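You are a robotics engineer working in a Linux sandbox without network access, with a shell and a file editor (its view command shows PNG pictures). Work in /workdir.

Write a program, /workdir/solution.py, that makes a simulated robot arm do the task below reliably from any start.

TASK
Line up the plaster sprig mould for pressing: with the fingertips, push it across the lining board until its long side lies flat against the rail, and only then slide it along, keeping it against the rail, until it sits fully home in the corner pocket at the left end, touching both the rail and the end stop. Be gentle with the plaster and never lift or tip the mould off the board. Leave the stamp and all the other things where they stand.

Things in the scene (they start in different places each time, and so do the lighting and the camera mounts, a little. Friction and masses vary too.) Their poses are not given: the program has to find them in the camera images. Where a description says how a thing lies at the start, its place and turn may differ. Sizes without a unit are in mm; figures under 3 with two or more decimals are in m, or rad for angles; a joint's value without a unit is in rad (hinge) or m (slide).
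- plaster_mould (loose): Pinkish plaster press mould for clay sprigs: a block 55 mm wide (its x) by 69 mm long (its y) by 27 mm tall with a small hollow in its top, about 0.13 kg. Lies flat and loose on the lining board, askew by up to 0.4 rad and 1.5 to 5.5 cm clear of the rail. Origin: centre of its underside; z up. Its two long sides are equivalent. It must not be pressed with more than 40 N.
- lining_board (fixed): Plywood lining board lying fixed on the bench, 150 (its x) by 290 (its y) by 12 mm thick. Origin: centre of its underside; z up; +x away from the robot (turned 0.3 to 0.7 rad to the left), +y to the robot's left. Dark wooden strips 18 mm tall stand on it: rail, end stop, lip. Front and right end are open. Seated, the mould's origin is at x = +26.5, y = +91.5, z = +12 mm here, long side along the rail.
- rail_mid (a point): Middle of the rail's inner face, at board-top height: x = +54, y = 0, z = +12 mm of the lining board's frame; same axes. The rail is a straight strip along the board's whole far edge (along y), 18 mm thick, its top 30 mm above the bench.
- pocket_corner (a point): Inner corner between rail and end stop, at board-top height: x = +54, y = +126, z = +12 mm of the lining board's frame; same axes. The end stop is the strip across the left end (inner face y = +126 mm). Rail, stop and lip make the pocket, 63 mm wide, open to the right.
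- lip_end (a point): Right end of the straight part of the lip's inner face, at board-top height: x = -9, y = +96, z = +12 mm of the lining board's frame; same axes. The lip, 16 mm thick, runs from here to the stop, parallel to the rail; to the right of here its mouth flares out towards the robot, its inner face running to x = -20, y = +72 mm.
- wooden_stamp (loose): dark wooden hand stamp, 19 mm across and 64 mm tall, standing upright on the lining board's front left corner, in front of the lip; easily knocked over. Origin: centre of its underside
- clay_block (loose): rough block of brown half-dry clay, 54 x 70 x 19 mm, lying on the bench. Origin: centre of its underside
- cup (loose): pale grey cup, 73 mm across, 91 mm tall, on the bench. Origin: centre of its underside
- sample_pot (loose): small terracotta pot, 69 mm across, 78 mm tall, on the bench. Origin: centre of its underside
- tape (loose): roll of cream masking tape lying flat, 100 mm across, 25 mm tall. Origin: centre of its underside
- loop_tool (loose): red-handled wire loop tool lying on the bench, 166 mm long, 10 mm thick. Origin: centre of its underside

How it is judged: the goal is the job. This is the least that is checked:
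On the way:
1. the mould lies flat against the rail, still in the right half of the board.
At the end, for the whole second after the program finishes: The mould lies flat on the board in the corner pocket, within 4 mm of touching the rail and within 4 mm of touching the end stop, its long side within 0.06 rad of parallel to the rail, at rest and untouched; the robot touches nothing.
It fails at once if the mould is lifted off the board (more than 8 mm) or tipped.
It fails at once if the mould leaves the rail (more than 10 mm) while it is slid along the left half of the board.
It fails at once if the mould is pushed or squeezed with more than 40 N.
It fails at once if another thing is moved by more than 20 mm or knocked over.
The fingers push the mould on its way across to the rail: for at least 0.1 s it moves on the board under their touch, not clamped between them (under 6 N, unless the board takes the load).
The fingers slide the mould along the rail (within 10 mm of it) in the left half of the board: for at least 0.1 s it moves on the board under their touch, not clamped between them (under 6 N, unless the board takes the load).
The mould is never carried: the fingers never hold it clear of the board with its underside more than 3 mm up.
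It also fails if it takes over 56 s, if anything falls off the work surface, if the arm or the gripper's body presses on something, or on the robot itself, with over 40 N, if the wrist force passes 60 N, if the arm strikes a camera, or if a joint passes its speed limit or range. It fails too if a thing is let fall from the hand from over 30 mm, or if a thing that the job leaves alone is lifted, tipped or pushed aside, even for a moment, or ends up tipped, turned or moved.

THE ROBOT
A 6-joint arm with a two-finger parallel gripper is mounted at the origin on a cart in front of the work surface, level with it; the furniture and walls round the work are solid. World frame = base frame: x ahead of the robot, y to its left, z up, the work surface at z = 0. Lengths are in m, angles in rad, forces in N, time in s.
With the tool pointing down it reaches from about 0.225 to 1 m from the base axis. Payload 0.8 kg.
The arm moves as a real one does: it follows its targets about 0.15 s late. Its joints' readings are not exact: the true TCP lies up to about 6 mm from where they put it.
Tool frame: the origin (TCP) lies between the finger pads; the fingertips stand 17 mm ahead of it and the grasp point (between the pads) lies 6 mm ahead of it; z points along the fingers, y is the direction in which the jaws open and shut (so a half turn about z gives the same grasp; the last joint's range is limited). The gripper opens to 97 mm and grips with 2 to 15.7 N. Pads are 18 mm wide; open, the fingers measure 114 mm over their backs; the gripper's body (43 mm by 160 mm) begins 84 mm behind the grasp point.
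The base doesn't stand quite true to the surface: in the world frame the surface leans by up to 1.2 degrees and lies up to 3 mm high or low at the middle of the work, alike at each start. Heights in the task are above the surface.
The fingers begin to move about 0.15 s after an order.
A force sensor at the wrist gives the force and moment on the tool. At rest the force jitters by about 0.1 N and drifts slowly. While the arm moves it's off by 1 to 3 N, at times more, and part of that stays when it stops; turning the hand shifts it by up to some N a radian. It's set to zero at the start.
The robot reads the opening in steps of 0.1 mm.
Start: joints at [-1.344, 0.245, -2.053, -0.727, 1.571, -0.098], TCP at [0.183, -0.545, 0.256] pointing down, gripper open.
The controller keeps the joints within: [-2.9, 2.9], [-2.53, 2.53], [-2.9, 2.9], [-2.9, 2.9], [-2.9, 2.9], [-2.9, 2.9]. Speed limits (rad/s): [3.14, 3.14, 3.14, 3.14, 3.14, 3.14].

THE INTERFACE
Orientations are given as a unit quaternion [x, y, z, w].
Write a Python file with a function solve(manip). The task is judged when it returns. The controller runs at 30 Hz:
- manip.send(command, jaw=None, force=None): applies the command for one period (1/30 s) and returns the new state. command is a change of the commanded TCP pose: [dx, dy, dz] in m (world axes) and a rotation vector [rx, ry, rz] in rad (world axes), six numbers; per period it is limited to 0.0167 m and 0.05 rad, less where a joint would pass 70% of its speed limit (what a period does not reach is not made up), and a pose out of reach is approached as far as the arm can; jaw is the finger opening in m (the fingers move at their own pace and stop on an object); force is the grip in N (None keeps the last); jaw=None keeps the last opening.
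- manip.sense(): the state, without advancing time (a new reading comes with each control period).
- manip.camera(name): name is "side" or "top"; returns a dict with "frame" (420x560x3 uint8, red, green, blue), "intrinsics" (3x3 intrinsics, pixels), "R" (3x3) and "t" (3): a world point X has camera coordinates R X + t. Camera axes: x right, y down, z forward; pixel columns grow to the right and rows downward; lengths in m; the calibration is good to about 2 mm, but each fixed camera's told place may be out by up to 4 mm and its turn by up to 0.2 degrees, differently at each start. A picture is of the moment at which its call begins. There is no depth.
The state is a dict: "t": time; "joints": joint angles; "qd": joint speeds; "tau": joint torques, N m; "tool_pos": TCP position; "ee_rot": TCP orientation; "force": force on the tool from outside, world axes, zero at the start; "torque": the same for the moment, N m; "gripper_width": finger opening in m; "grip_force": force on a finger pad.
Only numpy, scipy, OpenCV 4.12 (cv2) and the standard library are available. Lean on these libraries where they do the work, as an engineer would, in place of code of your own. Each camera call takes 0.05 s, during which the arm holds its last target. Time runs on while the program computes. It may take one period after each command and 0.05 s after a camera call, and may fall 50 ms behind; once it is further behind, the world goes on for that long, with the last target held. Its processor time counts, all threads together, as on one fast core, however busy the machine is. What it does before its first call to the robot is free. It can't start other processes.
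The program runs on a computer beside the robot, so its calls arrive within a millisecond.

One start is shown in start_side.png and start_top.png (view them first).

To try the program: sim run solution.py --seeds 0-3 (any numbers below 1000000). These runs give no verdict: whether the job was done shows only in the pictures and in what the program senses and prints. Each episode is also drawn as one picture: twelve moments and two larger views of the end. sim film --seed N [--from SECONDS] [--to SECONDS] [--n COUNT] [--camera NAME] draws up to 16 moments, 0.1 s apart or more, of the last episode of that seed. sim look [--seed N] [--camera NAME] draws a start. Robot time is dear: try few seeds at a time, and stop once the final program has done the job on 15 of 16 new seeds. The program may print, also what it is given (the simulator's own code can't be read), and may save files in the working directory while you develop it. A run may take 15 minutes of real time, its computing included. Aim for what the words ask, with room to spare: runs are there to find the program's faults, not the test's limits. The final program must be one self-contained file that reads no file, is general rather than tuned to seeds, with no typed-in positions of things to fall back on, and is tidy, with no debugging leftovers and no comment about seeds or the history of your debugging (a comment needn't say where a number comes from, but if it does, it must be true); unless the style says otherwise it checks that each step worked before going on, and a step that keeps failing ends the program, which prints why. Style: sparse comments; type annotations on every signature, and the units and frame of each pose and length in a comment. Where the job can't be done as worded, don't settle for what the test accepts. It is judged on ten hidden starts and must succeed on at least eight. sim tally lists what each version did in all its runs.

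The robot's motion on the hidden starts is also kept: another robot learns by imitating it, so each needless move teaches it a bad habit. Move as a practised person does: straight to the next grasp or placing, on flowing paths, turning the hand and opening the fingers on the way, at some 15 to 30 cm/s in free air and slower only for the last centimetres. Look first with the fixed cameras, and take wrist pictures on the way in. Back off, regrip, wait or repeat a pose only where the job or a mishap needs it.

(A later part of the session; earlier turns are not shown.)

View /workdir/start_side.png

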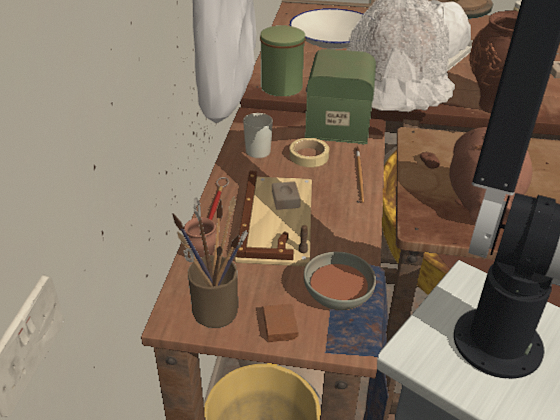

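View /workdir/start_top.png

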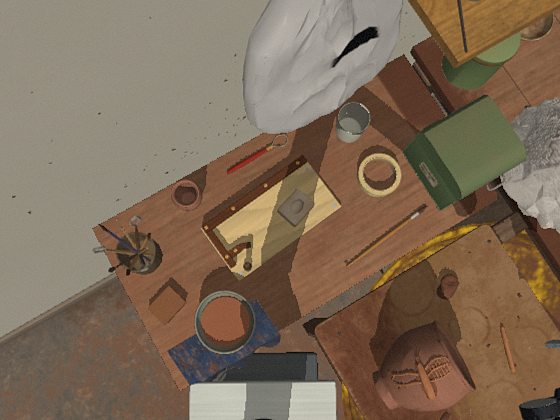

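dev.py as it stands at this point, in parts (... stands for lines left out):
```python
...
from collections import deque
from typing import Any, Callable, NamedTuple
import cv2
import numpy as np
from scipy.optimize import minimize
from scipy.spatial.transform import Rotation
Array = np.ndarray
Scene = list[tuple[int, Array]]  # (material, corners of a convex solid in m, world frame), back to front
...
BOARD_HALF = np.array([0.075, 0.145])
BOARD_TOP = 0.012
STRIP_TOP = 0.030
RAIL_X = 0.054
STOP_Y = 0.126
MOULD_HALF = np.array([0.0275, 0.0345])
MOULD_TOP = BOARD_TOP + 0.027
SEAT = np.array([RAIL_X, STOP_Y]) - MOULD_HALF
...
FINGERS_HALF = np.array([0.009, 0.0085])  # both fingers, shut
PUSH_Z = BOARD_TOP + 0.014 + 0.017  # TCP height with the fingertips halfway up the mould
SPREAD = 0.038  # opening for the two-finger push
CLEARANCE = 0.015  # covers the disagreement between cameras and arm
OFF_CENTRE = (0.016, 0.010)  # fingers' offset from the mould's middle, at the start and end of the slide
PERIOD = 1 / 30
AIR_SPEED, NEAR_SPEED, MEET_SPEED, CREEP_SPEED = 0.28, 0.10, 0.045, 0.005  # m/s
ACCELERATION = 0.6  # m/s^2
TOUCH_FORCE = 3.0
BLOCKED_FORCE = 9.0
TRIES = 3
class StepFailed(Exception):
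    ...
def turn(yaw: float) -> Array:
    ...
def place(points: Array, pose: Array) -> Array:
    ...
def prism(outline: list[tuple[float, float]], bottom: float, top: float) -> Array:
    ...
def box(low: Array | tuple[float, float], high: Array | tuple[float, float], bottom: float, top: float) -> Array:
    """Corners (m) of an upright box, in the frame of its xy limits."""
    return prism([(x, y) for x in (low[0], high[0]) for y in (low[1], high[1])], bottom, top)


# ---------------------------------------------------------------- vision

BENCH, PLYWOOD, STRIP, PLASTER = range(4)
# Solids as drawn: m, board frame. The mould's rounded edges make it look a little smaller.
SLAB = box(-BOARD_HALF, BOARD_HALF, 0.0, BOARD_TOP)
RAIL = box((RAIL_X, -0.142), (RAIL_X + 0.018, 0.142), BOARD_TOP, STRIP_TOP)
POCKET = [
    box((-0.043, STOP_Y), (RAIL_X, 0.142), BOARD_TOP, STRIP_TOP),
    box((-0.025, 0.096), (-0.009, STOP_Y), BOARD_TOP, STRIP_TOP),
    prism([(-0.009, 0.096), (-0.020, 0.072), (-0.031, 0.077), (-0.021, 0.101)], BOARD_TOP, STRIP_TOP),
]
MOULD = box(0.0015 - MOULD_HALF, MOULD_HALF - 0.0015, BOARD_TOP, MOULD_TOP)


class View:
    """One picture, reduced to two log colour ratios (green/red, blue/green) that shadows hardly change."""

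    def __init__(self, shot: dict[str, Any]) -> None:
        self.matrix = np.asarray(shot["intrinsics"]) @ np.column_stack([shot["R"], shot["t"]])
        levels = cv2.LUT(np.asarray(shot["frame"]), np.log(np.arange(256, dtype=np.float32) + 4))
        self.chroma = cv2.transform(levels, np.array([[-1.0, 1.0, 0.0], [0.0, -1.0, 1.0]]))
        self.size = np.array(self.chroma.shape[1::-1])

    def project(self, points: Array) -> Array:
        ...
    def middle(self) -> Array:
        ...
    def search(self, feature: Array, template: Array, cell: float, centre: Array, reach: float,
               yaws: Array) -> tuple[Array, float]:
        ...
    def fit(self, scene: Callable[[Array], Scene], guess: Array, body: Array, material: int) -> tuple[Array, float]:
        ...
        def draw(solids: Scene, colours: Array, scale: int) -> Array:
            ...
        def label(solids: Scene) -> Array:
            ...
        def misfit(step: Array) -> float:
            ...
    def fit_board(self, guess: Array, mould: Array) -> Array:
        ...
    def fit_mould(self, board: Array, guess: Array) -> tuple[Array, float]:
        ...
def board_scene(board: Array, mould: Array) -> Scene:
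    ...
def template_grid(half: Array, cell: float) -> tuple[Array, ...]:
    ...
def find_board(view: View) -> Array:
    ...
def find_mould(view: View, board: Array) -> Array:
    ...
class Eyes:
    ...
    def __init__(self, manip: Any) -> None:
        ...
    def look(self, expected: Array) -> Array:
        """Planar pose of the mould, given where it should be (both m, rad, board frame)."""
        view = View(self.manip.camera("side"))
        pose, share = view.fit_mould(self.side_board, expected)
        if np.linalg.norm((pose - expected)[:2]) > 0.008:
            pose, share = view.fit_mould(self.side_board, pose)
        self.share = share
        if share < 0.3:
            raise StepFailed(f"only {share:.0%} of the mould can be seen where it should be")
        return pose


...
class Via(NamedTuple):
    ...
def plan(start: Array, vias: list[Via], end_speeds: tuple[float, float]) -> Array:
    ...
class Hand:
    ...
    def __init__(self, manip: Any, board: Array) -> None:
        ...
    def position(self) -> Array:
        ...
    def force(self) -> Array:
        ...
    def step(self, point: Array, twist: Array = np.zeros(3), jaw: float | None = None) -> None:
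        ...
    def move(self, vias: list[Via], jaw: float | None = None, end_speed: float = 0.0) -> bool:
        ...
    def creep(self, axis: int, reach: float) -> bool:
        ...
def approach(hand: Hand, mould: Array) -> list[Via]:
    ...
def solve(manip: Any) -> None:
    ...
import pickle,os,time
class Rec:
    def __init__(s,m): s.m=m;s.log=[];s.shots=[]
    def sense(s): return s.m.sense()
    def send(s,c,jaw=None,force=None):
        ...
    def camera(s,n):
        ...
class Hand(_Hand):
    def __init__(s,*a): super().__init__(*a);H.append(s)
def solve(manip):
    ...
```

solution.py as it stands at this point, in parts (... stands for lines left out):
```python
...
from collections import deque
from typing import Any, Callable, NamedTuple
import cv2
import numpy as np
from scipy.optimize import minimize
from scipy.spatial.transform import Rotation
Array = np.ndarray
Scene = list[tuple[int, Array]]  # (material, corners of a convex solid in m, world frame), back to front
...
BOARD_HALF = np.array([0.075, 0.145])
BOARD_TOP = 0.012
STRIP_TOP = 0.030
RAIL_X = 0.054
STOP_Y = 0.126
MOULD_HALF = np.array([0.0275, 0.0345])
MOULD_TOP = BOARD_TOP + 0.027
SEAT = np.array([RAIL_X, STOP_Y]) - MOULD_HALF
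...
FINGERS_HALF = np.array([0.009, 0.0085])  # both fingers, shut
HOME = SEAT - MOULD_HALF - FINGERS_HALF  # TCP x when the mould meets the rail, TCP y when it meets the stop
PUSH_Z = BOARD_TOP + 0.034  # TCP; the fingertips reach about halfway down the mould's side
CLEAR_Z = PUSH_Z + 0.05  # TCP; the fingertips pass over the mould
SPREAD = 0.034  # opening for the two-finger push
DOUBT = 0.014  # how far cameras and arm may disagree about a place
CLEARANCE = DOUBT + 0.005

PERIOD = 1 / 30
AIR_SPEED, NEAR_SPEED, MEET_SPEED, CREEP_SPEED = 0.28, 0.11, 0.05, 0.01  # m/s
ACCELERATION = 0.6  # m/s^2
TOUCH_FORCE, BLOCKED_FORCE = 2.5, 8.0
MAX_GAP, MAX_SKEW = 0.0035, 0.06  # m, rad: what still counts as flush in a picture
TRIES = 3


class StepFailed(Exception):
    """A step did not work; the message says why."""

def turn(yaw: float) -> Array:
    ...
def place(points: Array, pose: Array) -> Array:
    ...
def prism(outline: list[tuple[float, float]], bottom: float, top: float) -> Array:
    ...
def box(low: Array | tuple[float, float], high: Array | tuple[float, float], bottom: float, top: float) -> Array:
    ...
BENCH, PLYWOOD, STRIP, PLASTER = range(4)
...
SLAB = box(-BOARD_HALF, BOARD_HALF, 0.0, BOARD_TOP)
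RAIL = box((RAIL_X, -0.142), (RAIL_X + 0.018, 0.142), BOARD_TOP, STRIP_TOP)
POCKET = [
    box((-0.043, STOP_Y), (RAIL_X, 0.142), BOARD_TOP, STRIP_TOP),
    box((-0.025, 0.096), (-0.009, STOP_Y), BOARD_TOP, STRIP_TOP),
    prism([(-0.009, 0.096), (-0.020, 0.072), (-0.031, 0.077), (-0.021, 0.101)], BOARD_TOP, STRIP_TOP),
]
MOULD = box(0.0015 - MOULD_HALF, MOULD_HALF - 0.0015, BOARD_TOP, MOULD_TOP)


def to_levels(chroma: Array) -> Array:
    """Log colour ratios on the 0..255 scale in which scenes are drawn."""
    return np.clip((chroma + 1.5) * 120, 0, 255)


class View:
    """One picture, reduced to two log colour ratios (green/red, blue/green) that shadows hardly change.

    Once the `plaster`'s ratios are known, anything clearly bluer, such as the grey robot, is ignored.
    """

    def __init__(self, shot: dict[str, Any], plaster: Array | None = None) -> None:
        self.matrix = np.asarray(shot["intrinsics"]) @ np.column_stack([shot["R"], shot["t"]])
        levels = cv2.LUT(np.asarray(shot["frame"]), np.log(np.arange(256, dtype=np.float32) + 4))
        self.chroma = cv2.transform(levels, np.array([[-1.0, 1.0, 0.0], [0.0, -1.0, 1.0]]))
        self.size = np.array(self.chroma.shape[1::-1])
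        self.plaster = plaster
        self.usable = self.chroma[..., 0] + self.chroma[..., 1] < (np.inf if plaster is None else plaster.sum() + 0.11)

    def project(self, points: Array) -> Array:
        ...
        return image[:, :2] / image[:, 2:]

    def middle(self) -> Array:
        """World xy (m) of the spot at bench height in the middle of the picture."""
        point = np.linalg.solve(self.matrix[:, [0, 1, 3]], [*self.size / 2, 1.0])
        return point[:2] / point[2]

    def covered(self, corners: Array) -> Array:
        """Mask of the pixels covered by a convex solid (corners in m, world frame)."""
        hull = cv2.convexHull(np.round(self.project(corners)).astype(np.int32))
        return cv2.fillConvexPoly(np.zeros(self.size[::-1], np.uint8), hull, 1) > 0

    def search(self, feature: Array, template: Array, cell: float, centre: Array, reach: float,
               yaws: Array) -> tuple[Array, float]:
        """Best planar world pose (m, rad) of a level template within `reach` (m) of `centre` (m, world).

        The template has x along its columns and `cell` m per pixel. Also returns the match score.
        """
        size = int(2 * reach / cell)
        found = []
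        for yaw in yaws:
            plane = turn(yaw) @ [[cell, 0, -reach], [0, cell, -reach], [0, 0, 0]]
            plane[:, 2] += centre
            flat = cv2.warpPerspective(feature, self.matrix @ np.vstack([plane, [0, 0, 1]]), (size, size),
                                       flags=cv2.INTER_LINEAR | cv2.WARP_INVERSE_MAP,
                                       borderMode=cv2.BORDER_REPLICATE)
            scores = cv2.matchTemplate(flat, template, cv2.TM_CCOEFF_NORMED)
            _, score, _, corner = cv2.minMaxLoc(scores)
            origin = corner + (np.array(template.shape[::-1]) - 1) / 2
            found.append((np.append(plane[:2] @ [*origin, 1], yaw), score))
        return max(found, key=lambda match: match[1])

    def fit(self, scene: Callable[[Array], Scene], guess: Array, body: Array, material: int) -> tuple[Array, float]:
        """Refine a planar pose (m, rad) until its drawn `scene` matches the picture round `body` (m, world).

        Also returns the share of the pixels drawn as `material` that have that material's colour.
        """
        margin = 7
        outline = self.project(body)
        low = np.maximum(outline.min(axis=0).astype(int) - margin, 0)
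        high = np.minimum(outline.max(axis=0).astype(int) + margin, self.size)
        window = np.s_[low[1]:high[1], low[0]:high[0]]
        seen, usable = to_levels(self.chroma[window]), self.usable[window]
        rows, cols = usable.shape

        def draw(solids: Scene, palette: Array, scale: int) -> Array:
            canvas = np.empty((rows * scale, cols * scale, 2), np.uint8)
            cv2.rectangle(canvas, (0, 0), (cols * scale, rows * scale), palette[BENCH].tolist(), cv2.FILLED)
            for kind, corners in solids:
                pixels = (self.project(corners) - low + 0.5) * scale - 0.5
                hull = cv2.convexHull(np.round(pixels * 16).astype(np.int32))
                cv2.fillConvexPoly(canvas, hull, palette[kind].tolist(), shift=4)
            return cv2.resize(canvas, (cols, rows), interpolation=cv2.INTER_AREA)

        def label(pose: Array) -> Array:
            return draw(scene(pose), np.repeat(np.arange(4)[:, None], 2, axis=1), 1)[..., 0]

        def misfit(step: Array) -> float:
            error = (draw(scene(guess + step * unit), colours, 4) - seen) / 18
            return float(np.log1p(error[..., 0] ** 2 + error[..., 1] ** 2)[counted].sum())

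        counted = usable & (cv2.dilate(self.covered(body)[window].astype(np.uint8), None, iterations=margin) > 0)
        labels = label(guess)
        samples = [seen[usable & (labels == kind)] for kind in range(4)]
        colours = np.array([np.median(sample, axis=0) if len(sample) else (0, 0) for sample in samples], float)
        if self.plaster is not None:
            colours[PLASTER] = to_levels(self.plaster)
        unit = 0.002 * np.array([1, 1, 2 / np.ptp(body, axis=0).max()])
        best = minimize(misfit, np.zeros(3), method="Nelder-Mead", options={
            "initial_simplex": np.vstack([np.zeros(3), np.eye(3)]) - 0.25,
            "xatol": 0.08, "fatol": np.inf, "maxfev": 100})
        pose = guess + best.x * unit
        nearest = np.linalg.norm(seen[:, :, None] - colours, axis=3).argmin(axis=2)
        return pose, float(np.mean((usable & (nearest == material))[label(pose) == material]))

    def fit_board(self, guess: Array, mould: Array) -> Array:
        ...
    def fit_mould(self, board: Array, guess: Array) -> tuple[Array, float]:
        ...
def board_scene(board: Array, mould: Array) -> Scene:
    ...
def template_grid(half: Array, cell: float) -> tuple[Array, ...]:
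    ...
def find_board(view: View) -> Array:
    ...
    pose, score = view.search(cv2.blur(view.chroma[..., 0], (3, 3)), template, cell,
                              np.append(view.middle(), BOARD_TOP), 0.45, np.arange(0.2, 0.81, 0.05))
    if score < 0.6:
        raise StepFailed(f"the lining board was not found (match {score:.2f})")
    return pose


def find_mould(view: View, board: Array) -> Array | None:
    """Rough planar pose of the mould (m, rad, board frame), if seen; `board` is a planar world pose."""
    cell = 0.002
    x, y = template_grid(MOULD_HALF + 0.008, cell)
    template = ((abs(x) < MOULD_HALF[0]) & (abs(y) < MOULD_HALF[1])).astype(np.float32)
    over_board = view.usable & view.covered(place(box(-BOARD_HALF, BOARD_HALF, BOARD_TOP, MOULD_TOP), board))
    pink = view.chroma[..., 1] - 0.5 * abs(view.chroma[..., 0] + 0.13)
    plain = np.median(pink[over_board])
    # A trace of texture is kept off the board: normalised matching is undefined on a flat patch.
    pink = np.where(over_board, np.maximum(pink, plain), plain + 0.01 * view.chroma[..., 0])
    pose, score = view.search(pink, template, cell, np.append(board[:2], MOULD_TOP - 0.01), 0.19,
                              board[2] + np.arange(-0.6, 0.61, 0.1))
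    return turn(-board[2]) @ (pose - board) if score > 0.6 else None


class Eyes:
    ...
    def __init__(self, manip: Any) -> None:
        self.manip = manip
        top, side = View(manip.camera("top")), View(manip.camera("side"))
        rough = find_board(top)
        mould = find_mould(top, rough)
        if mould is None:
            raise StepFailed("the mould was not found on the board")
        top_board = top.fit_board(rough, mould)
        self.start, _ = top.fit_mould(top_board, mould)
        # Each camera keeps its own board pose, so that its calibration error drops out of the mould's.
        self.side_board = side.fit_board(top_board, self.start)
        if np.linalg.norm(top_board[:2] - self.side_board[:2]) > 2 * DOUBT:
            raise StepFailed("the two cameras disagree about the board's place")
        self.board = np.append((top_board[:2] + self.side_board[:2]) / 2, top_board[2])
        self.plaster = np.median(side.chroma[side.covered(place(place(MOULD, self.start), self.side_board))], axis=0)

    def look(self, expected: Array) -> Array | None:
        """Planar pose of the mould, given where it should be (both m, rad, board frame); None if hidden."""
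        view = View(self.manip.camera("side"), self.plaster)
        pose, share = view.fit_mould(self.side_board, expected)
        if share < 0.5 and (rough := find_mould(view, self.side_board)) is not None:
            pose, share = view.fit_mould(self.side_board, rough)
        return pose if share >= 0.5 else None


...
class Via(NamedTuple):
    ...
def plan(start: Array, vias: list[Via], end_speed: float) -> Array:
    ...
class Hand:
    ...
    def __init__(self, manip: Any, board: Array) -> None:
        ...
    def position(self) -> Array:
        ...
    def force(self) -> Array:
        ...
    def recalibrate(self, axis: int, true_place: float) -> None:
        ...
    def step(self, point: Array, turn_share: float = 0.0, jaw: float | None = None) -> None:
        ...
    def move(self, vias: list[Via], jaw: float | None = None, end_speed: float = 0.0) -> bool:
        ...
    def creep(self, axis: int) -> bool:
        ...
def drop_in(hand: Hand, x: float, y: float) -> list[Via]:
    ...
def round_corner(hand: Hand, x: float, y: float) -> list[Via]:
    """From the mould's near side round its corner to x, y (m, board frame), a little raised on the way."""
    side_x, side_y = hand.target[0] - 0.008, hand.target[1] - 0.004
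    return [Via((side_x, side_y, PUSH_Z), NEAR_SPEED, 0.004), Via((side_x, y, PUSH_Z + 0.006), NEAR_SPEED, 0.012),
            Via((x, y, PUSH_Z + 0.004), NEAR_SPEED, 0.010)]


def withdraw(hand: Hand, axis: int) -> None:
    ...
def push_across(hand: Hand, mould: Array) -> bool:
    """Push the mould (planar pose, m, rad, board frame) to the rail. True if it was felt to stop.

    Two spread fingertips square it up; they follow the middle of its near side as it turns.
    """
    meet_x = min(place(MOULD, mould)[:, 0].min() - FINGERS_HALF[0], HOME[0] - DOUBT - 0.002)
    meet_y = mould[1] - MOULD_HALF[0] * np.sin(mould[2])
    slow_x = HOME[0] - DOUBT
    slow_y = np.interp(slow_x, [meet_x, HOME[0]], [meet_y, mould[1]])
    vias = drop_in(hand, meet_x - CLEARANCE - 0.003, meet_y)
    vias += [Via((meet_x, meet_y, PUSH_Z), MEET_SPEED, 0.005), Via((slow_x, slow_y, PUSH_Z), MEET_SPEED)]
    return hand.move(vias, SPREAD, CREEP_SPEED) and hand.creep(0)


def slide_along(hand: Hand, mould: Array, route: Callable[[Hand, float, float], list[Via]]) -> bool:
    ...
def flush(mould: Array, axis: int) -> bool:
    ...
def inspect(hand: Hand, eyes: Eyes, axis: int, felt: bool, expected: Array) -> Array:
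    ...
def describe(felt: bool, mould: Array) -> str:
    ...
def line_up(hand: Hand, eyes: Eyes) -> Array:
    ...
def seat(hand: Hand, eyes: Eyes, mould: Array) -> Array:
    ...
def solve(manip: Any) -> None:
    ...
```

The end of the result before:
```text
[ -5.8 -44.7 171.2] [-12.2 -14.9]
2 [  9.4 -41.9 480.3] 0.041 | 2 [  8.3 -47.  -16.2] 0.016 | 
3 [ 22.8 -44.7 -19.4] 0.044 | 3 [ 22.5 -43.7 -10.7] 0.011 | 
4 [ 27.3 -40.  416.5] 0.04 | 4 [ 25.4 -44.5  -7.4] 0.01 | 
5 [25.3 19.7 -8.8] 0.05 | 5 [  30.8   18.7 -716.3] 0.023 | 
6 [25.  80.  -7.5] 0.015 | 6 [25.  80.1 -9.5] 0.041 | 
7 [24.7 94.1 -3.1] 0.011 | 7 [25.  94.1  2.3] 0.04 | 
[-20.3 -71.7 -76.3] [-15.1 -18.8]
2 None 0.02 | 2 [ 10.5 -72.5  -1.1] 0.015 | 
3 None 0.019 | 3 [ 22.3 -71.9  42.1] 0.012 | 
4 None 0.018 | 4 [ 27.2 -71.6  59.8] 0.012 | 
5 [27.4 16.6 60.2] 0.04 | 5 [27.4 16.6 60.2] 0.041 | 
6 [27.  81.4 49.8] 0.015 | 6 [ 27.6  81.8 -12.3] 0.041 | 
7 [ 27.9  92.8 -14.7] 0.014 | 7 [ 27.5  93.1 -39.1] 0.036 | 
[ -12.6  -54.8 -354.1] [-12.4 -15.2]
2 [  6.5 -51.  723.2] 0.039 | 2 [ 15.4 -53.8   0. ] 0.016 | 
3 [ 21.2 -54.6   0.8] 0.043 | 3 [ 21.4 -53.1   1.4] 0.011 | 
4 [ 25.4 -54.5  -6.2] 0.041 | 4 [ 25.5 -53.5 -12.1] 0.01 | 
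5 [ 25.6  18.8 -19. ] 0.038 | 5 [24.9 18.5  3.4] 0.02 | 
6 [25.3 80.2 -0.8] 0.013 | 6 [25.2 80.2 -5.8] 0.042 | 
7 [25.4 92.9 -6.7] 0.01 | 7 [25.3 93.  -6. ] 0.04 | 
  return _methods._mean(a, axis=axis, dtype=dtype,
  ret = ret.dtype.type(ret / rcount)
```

```bash
cd /workdir; cat > ty.py <<'E'
import pickle,glob,numpy as np,time,sys
import solution as S
from solution import *
np.set_printoptions(precision=0,suppress=True,linewidth=200)
D=[]
for f in sorted(glob.glob('old/*')):
    log,shots,A,o=pickle.load(open(f,'rb'))
    class M:
        q=[shots[0][1],shots[1][1]]
        def camera(s,n):return s.q.pop(0)
    e=Eyes(M())
    for k,y in ((4,e.start[1]),(5,.018),(6,.08),(7,.0915)):D.append((e,shots[k][1],y))
for sx,sy,sz in((1.5,1.5,0),(1,1,0),(.5,.5,0),(1,1.5,0),(1,1,1),(.5,1.5,0),(2,2,0)):
    h=MOULD_HALF-[sx/1e3,sy/1e3];S.MOULD=box(-h,h,.012,MOULD_TOP-sz/1e3)
    R=np.array([View(s,e.plaster).fit_mould(e.side_board,np.array([.0265,y,0]))[0] for e,s,y in D])*1e3
    print(sx,sy,sz,R[:,2],R[:,0].round(1).tolist(),R[3::4,1])
e,s,y=D[4];v=View(s,e.plaster);c=v.project(np.array([[*e.board[:2],0]]))[0].astype(int)-[40,55]
cr=lambda a:cv2.resize(a[c[1]:c[1]+70,c[0]:c[0]+70],None,fx=7,fy=7,interpolation=cv2.INTER_NEAREST)
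g=lambda a:np.dstack([a.astype(np.uint8)]*3)
cv2.imwrite('pics/z.png',np.hstack([cr(s['frame'][...,::-1]),cr(g(v.usable*255)),cr(g(np.clip((v.chroma[...,0]+.6)*400,0,255))),cr(g(np.clip((v.chroma[...,1]+.6)*400,0,255)))]))
E
python3 ty.py
```

View /workdir/pics/z.png

```text
1.5 1.5 0 [ -7.  -3.  -8.  -3.  60.  15. -12. -15. -12. -14.  -4.  -7.] [25.4, 25.4, 24.9, 24.7, 27.2, 28.2, 27.7, 27.9, 25.5, 25.4, 25.1, 25.4] [94. 93. 93.]
1 1 0 [ -6. -12.   3.   9.   9.   2. -16. -13. -16. -15.  -1.  13.] [25.0, 24.8, 24.7, 24.4, 27.3, 27.6, 27.1, 27.4, 24.9, 25.0, 24.9, 25.0] [95. 94. 94.]
0.5 0.5 0 [ 12.   6.  15.  11.  10.   5.  -5. -11. -10.  -3.  15.  16.] [24.8, 24.5, 24.0, 23.9, 26.8, 27.3, 26.9, 27.0, 24.3, 24.6, 24.3, 24.5] [95. 94. 94.]
1 1.5 0 [-13.  -7.   2.   4.  13.   5. -14. -13. -23. -15.  -5.   4.] [25.0, 24.8, 24.6, 24.5, 27.4, 27.8, 27.1, 27.4, 24.9, 25.0, 24.9, 25.1] [94. 94. 93.]
1 1 1 [ -3.  -3.  -0.   8.  17.   1.  11. -15. -15. -13.   3.   5.] [25.4, 25.2, 25.1, 24.8, 27.5, 27.7, 27.5, 27.4, 25.2, 25.6, 25.4, 25.5] [93. 93. 92.]
0.5 1.5 0 [  3.   1.   7.   6.   6.   4.  -7. -13.  -5. -20.   8.   4.] [24.7, 24.6, 24.2, 24.0, 26.9, 27.3, 27.0, 26.9, 24.4, 24.7, 24.4, 24.6] [94. 93. 93.]
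2 2 0 [-13. -13. -12.  -6.   6.  -2.  -8. -30. -14. -29. -18. -14.] [25.9, 25.5, 25.4, 25.3, 28.3, 28.6, 28.2, 28.2, 25.8, 25.8, 25.5, 25.7] [94. 93. 92.]
```

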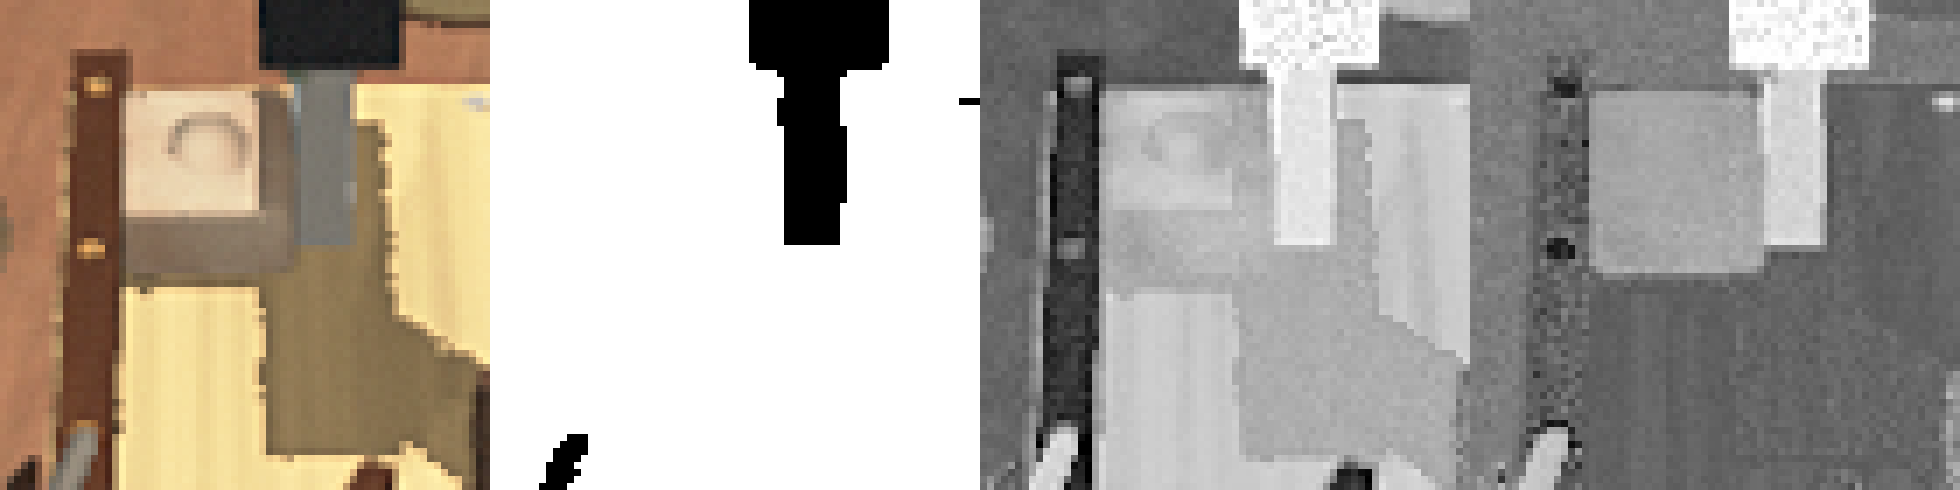

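```bash
cd /workdir; python3 - <<'E'
s=open('solution.py').read()
def R(a,b):
    global s
    assert a in s,a
    s=s.replace(a,b)
R("box(0.0015 - MOULD_HALF, MOULD_HALF - 0.0015, BOARD_TOP, MOULD_TOP)","box(0.001 - MOULD_HALF, MOULD_HALF - 0.001, BOARD_TOP, MOULD_TOP - 0.001)")
R('''        return pose, float(np.mean((usable & (nearest == material))[label(pose) == material]))
''','''        drawn = label(pose) == material
        return pose, (drawn & usable & (nearest == material)).sum() / max(drawn.sum(), (labels == material).sum())
''')
R('''-> Array | None:
    """Rough planar pose of the mould (m, rad, board frame), if seen; `board` is a planar world pose."""''','''-> tuple[Array, float]:
    """Rough planar pose of the mould (m, rad, board frame) and its match score; `board` is a world pose."""''')
R("(pose - board) if score > 0.6 else None","(pose - board), score")
R('''        mould = find_mould(top, rough)
        if mould is None:
            raise StepFailed("the mould was not found on the board")''','''        mould, score = find_mould(top, rough)
        if score < 0.6:
            raise StepFailed(f"the mould was not found on the board (match {score:.2f})")''')
R('''        if share < 0.5 and (rough := find_mould(view, self.side_board)) is not None:
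            pose, share = view.fit_mould(self.side_board, rough)
        return pose if share >= 0.5 else None
''','''        if share < 0.5 or np.linalg.norm((pose - expected)[:2]) > 0.01:
            rough, _ = find_mould(view, self.side_board)
            fits = [view.fit_mould(self.side_board, np.append(rough[:2], yaw)) for yaw in (-0.3, 0.0, 0.3)]
            pose, share = max([(pose, share), *fits], key=lambda fit: fit[1])
        return pose if share >= 0.5 else None
''')
R("0.0035, 0.06  #","0.0035, 0.08  #")
open('solution.py','w').write(s)
E
python3 - <<'E'
import pickle,glob,numpy as np,time
from solution import *
np.set_printoptions(precision=1,suppress=True)
for f in sorted(glob.glob('old/*')):
    log,shots,A,o=pickle.load(open(f,'rb'))
    class M:
        q=[shots[0][1],shots[1][1]]
        def camera(s,n):return s.q.pop(0)
    m=M();e=Eyes(m);print(e.start*1e3,e.plaster*100)
    for k in range(1,8):
        for ex in (np.append(SEAT,0),np.array([SEAT[0],e.start[1],0])):
            m.q.append(shots[k][1]);t=time.process_time();r=e.look(ex);print(k,None if r is None else r*1e3,round(time.process_time()-t,3),end=' | ')
        print()
E
cat solution.py wrap.py > dev.py; sim run dev.py --seeds 5,111,140,145 || sim run dev.py --seeds 5
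```

```text
[ -6.  -45.  175.9] [-12.3 -14.9]
1 [ -6.2 -45.  200.4] 0.067 | 1 [ -6.2 -45.  200.4] 0.069 | 
2 [  8.1 -47.4 -21.9] 0.074 | 2 [  8.1 -47.4 -21.9] 0.076 | 
3 [ 22.6 -45.7 -31.6] 0.08 | 3 [ 22.7 -43.9  23.5] 0.013 | 
4 [ 25.4 -45.9   0.4] 0.074 | 4 [ 25.4 -45.9   2. ] 0.011 | 
5 [25.3 19.   4. ] 0.07 | 5 [25.3 19.   4. ] 0.068 | 
6 [25.1 79.4  4.3] 0.073 | 6 [25.1 79.4  4.3] 0.073 | 
7 [25.  93.5  4. ] 0.01 | 7 [25.  93.5  6.3] 0.062 | 
[-20.3 -71.7 -79.2] [-15.1 -18.8]
1 [-20.  -73.4 -79.3] 0.071 | 1 [-20.  -73.4 -79.3] 0.067 | 
2 [  9.7 -73.1  -7.2] 0.07 | 2 [  9.7 -73.1  -7.2] 0.069 | 
3 [ 21.3 -73.    9. ] 0.064 | 3 [ 21.3 -72.9   9.1] 0.016 | 
4 [ 27.1 -73.1  11.1] 0.076 | 4 [ 27.1 -72.2  11. ] 0.01 | 
5 [27.5 15.5 -2.9] 0.065 | 5 [27.5 15.5 -2.9] 0.075 | 
6 [27.2 80.4  0.6] 0.072 | 6 [27.2 80.4  0.6] 0.075 | 
7 [ 27.3  93.3 -15.2] 0.013 | 7 [ 27.4  93.  -16.6] 0.075 | 
[ -12.6  -55.1 -369.2] [-12.2 -15.3]
1 [ -12.8  -55.1 -340.2] 0.074 | 1 [ -12.8  -55.1 -340.2] 0.079 | 
2 [ 15.1 -53.   14.5] 0.071 | 2 [ 15.1 -53.   14.5] 0.071 | 
3 [ 21.  -54.6   0.3] 0.068 | 3 [ 21.  -54.4   2.3] 0.01 | 
4 [ 25.1 -53.8  -7.7] 0.068 | 4 [ 25.2 -54.4 -11.5] 0.01 | 
5 [ 25.3  17.9 -16.5] 0.069 | 5 [ 25.3  17.9 -16.5] 0.07 | 
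6 [24.9 80.2  1.6] 0.065 | 6 [24.9 80.2  1.6] 0.064 | 
7 [25.  92.9  5.8] 0.01 | 7 [25.  92.8  4.6] 0.068 | 
seed 5: ran (11.97 s)
  peaks (forces smoothed over 0.04 s; joint_speed as a share of its limit): {'wrist_N': 9.14, 'joint_speed': 0.28}
  printed:
      mould [ -27.5  -73.9 -360.4] 0.93 board [483.5  51.2 413.9]
      creep 0 True err -1.9 t 5.8
      mould [ 25.4 -73.1   0.2] 0.76 board [485.3  50.2 416.9]
      creep 1 True err -2.7 t 10.0
      mould [25.4 92.2 -6.7] 0.71 board [485.3  50.2 416.9]
    Mould seated: contact felt, 1.1 mm from the rail, -0.7 mm from the stop, -0.01 rad askew.
    logs/1799214683279440769.pkl
seed 111: ran (12.3 s)
  peaks (forces smoothed over 0.04 s; joint_speed as a share of its limit): {'wrist_N': 6.79, 'joint_speed': 0.27}
  printed:
      mould [ -5.7 -88.7 385.2] 0.96 board [479.3 -71.  558.1]
      creep 0 True err -0.5 t 5.2
      mould [ 28.2 -97.7   3.3] 0.9 board [485.8 -76.2 563.5]
      creep 1 True err 4.2 t 10.3
      mould [ 27.7  92.9 -21.2] 0.96 board [485.8 -76.2 563.5]
    Mould seated: contact felt, -1.2 mm from the rail, -1.4 mm from the stop, -0.02 rad askew.
    logs/1799214682645390816.pkl
seed 140: ran (11.23 s)
  peaks (forces smoothed over 0.04 s; joint_speed as a share of its limit): {'wrist_N': 9.51, 'joint_speed': 0.27}
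  printed:
      mould [ -11.2  -64.6 -220.5] 0.95 board [485.4  16.8 387.2]
      creep 0 True err -1.2 t 5.4
      mould [ 26.1 -63.3   5.3] 0.77 board [488.5  17.4 391.7]
      creep 1 True err -4.9 t 9.2
      mould [26.7 92.5  7.2] 0.86 board [488.5  17.4 391.7]
    Mould seated: contact felt, -0.2 mm from the rail, -1.0 mm from the stop, 0.01 rad askew.
    logs/1799214681243613423.pkl
seed 145: ran (17.4 s)
  peaks (forces smoothed over 0.04 s; joint_speed as a share of its limit): {'wrist_N': 7.3, 'joint_speed': 0.21}
  printed:
      mould [ -4.2 -57.2 216.4] 0.91 board [549.2 -26.6 385.9]
      creep 0 True err -2.6 t 5.1
      mould [ 26.2 -61.8  -5.9] 0.77 board [554.5 -31.5 390.1]
      creep 1 True err -3.6 t 9.1
      mould [ 23.1  90.3 167.5] 0.77 board [554.5 -31.5 390.1]
      creep 1 True err -3.8 t 12.3
      mould [ 22.6  90.5 134.3] 0.76 board [554.5 -31.5 390.1]
      creep 1 True err -3.9 t 15.4
      mould [ 21.9  91.5 121.2] 0.77 board [554.5 -31.5 390.1]
    Stopped: the mould would not go home: contact felt, 4.6 mm from the rail, -0.0 mm from the stop, 0.12 rad askew.
    logs/1799214685785426712.pkl
seed 5 drawn, picture: /workdir/pics/film_23_5.png
seed 111 drawn, picture: /workdir/pics/film_23_111.png
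seed 140 drawn, picture: /workdir/pics/film_23_140.png
seed 145 drawn, picture: /workdir/pics/film_23_145.png
4 run
```

View /workdir/pics/film_23_145.png

```bash
cd /workdir; python3 - <<'E'
import pickle,glob,numpy as np
from solution import *
rows=[]
for f,k in (('logs/1799214685785426712.pkl',3),('logs/1799214683279440769.pkl',3),('logs/1799214681243613423.pkl',3)):
    log,shots,A,o=pickle.load(open(f,'rb'))
    class M:
        q=[shots[0][1],shots[1][1]]
        def camera(s,n):return s.q.pop(0)
    e=Eyes(M());s=shots[k][1];v=View(s,e.plaster);c=v.project(place(np.array([[*SEAT,.03]]),e.side_board))[0].astype(int)-[32,32]
    cr=lambda a:cv2.resize(a[c[1]:c[1]+64,c[0]:c[0]+64],None,fx=6,fy=6,interpolation=cv2.INTER_NEAREST)
    g=lambda a:np.dstack([a.astype(np.uint8)]*3)
    im=cr(s['frame'][...,::-1])
    for _,pts in board_scene(e.side_board,np.append(SEAT,0))[1:3]:
        cv2.polylines(im,[cv2.convexHull(np.round(((v.project(pts)-c+.5)*6-.5)*16).astype(np.int32))],True,(255,0,0),1,cv2.LINE_AA,4)
    rows.append(np.hstack([im,cr(shots[1][1]['frame'][...,::-1]),cr(g(v.usable*255)),cr(g(np.clip((v.chroma[...,0]+.6)*400,0,255))),cr(g(np.clip((v.chroma[...,1]+.6)*400,0,255)))]))
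cv2.imwrite('pics/z.png',np.vstack(rows))
E
```

View /workdir/pics/z.png

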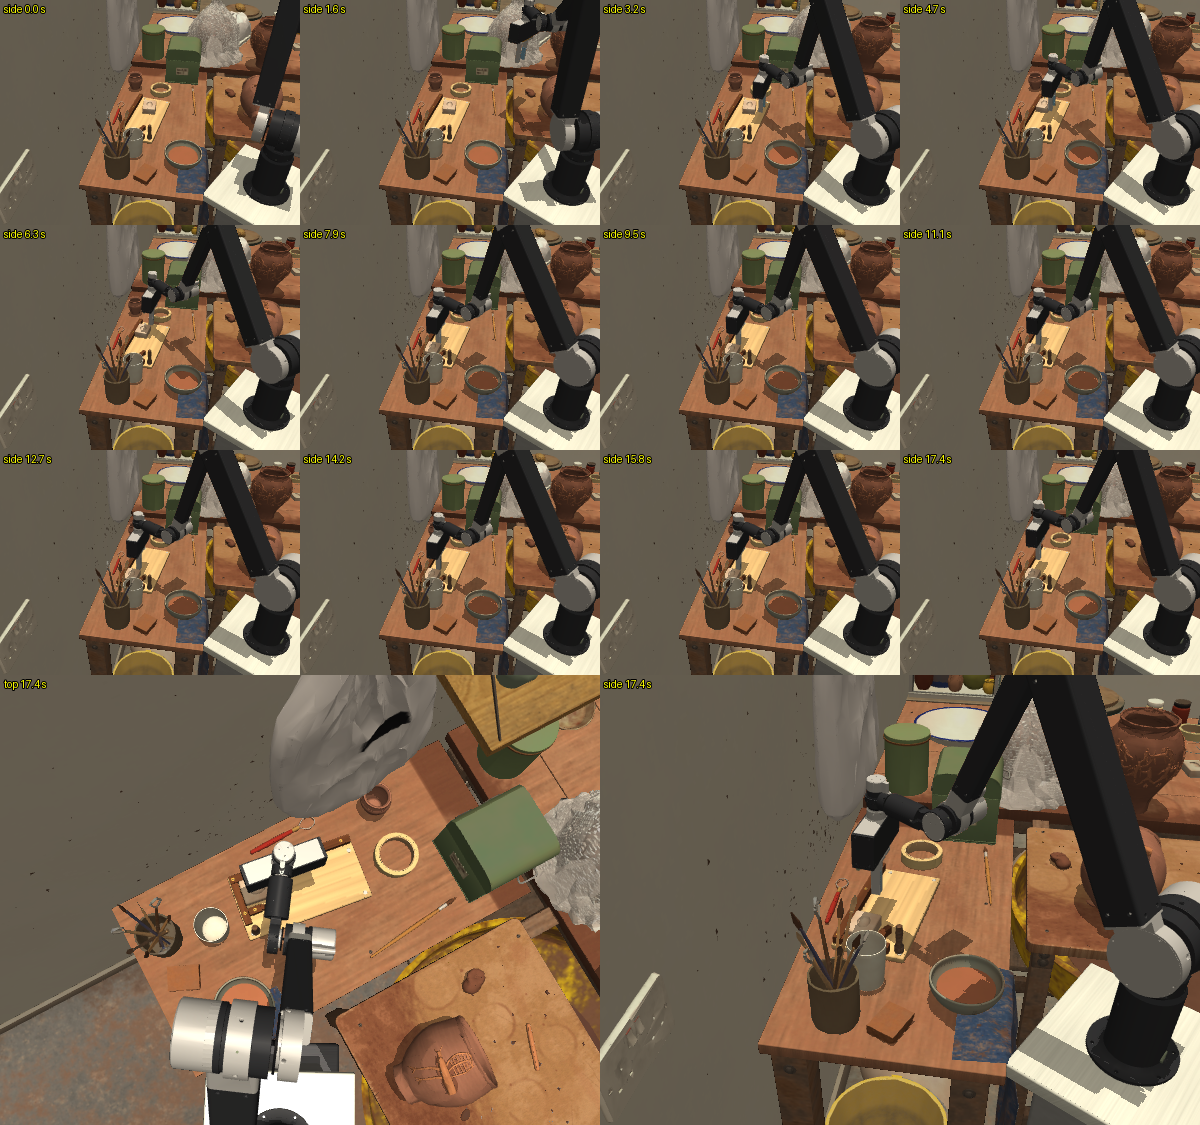

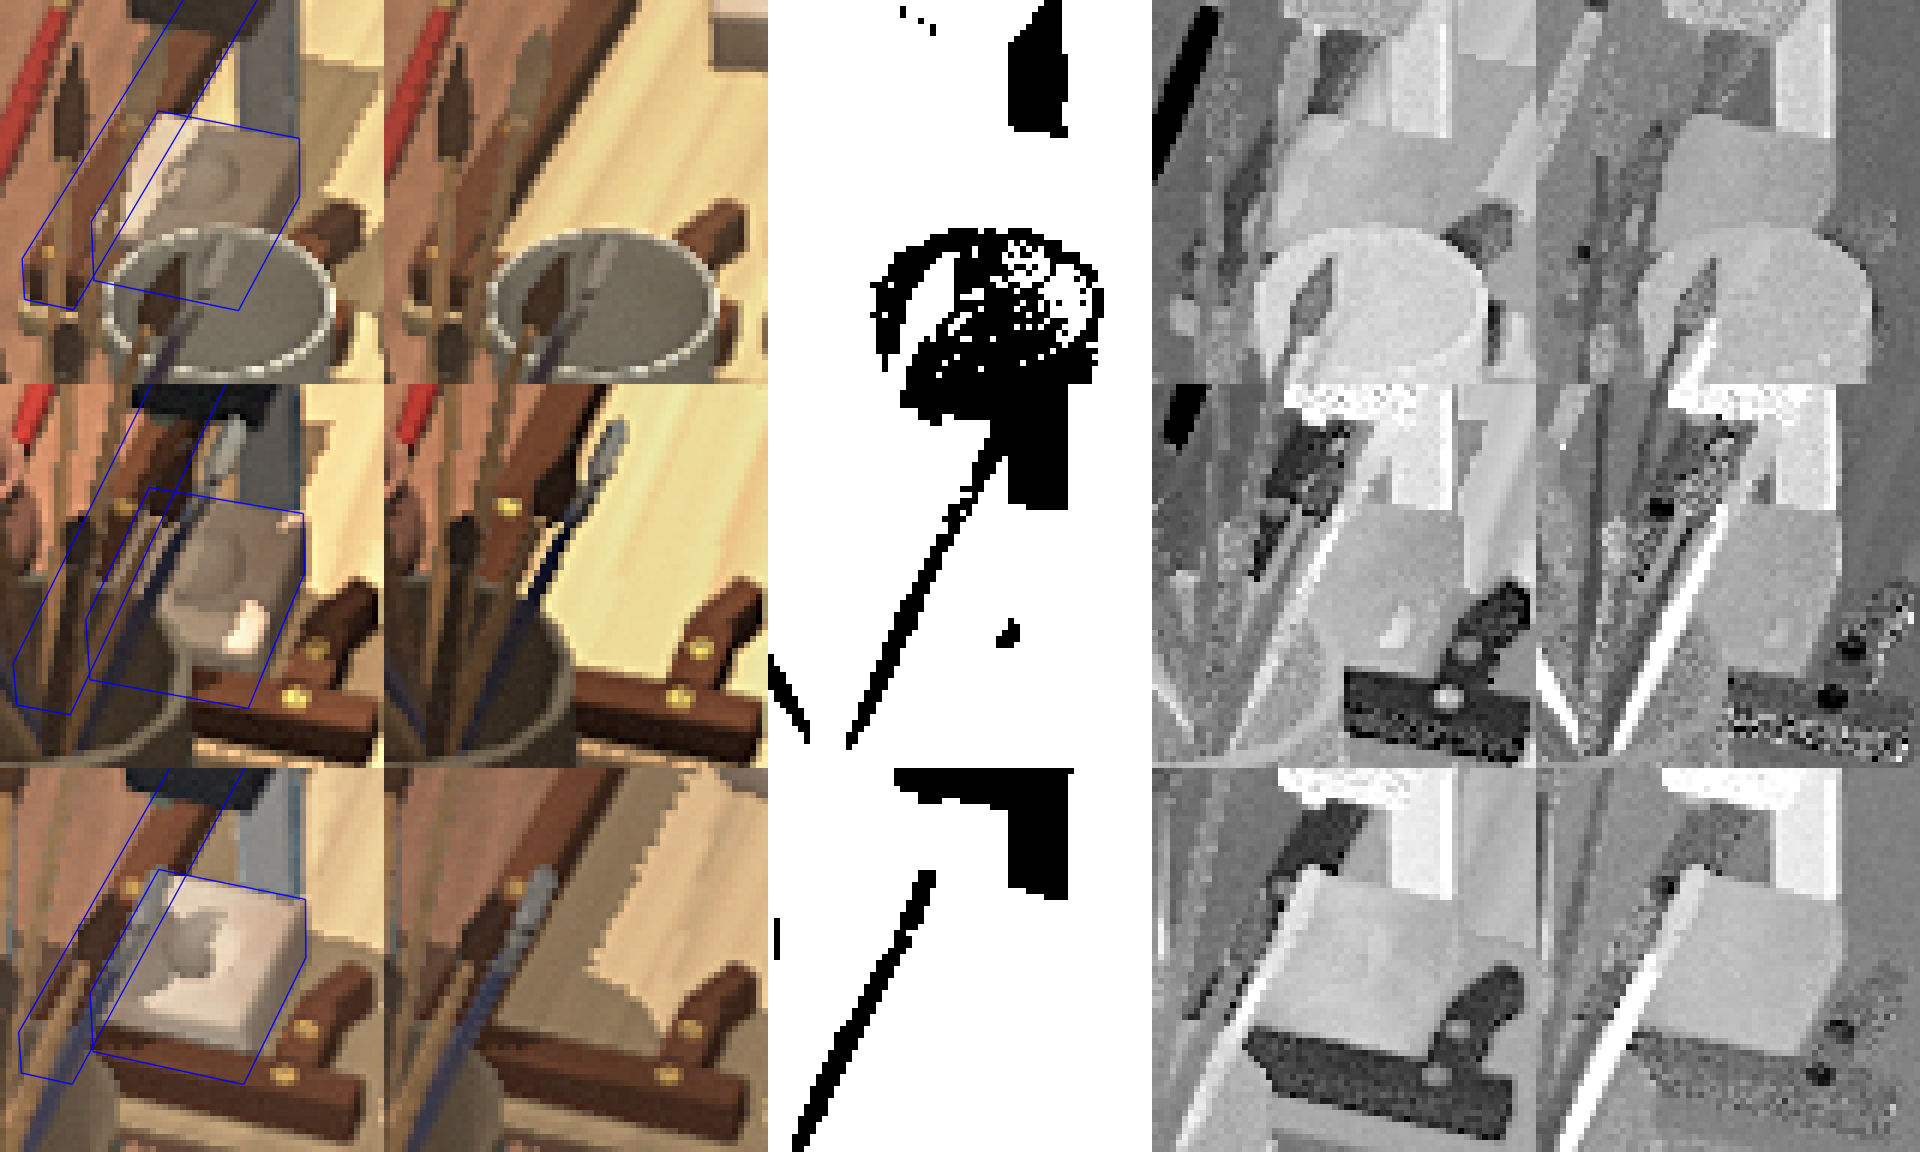

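```bash
cd /workdir; python3 - <<'E'
s=open('solution.py').read()
def R(a,b):
    global s
    assert a in s,a
    s=s.replace(a,b)
R('''    """One picture, reduced to two log colour ratios (green/red, blue/green) that shadows hardly change.

    Once the `plaster`'s ratios are known, anything clearly bluer, such as the grey robot, is ignored.
    """

    def __init__(self, shot: dict[str, Any], plaster: Array | None = None) -> None:
''','''    """One picture, reduced to two log colour ratios (green/red, blue/green) that shadows hardly change."""

    def __init__(self, shot: dict[str, Any]) -> None:
''')
R('''        self.plaster = plaster
        self.usable = self.chroma[..., 0] + self.chroma[..., 1] < (np.inf if plaster is None else plaster.sum() + 0.11)
''','''        self.plaster: Array | None = None
        self.usable = np.ones(self.size[::-1], bool)

    def focus(self, plaster: Array, clutter: Array) -> None:
        """Fix the plaster's colour ratios; ignore the `clutter` mask and anything bluer, such as the robot."""
        self.plaster = plaster
        self.usable = ~clutter & (self.chroma[..., 0] + self.chroma[..., 1] < plaster.sum() + 0.11)
''')
R('''    def covered(self, corners: Array) -> Array:
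        """Mask of the pixels covered by a convex solid (corners in m, world frame)."""
        hull = cv2.convexHull(np.round(self.project(corners)).astype(np.int32))
        return cv2.fillConvexPoly(np.zeros(self.size[::-1], np.uint8), hull, 1) > 0
''','''    def covered(self, corners: Array, margin: int = 0) -> Array:
        """Mask of the pixels covered by a convex solid (corners in m, world frame), grown by `margin` pixels."""
        hull = cv2.convexHull(np.round(self.project(corners)).astype(np.int32))
        mask = cv2.fillConvexPoly(np.zeros(self.size[::-1], np.uint8), hull, 1)
        return cv2.dilate(mask, None, iterations=margin) > 0
''')
R("usable & (cv2.dilate(self.covered(body)[window].astype(np.uint8), None, iterations=margin) > 0)","usable & self.covered(body, margin)[window]")
R('''        self.plaster = np.median(side.chroma[side.covered(place(place(MOULD, self.start), self.side_board))], axis=0)
''','''        # Things standing in the side camera's way could later be taken for plaster.
        solid = place(place(MOULD, self.start), self.side_board)
        self.plaster = np.median(side.chroma[side.covered(solid)], axis=0)
        alike = cv2.blur(side.chroma[..., 1], (3, 3)) > self.plaster[1] - 0.07
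        self.clutter = (cv2.dilate(alike.astype(np.uint8), None) > 0) & ~side.covered(solid, 3)
''')
R('''        view = View(self.manip.camera("side"), self.plaster)
''','''        view = View(self.manip.camera("side"))
        view.focus(self.plaster, self.clutter)
''')
R("np.interp(slow_x, [meet_x, HOME[0]], [meet_y, mould[1]])","np.interp(slow_x, [meet_x, meet_x + 0.02], [meet_y, mould[1]])")
R("PUSH_Z + 0.006","PUSH_Z + 0.009");R("PUSH_Z + 0.004","PUSH_Z + 0.006")
open('solution.py','w').write(s)
E
cat > replay.py <<'E'
import pickle,glob,numpy as np,time,sys
from solution import *
np.set_printoptions(precision=1,suppress=True)
fm=View.fit_mould;Q=[]
def f2(*a):
    r=fm(*a);Q.append(r[1]);return r
View.fit_mould=f2;ims=[]
for f in sorted(glob.glob('old/*')+glob.glob('logs/*')):
    log,shots,A,o=pickle.load(open(f,'rb'))
    class M:
        q=[shots[0][1],shots[1][1]]
        def camera(s,n):return s.q.pop(0)
    m=M();e=Eyes(m);print(f[-10:],e.start*1e3,end=' ')
    for k in ((4,7) if 'old' in f else range(2,len(shots))):
        ex=np.array([SEAT[0],e.start[1],0]) if k==(4 if 'old' in f else 2) else np.append(SEAT,0)
        m.q.append(shots[k][1]);r=e.look(ex);print(None if r is None else r*1e3,round(Q[-1],2),end=' | ')
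    print()
    im=shots[1][1]['frame'][...,::-1].copy();im[e.clutter]=(255,0,255);ims.append(cv2.resize(im[140:300,190:360],None,fx=1.6,fy=1.6))
cv2.imwrite('pics/z.png',np.hstack(ims[-7:]))
E
python3 replay.py
```

View /workdir/pics/z.png

```text
613423.pkl [ -11.2  -64.6 -220.5] [ 26.2 -63.2   8. ] 0.76 | [25.7 92.3 16.5] 0.77 | 
390816.pkl [ -5.7 -88.7 385.2] [ 28.2 -97.7   3.3] 0.89 | [ 27.7  92.9 -21.2] 0.96 | 
440769.pkl [ -27.5  -73.9 -360.4] [ 25.3 -73.3   2.5] 0.73 | [ 25.4  92.3 -14.8] 0.59 | 
426712.pkl [ -4.2 -57.2 216.4] [ 26.2 -61.8  -5.9] 0.77 | [25.6 92.6 41.8] 0.71 | [ 22.5  91.6 128.5] 0.68 | [24.1 92.7  5.4] 0.71 | 
590526.pkl [ -6.  -45.  175.9] [ 25.4 -45.9   2. ] 0.7 | [25.1 93.5  5.3] 0.92 | 
602690.pkl [-20.3 -71.7 -79.2] [ 27.1 -72.2  11. ] 0.89 | [ 27.3  93.3 -15.2] 0.97 | 
508840.pkl [ -12.6  -55.1 -369.2] [ 25.3 -54.5  -9.3] 0.69 | [25.  92.9  5.8] 0.85 |
```

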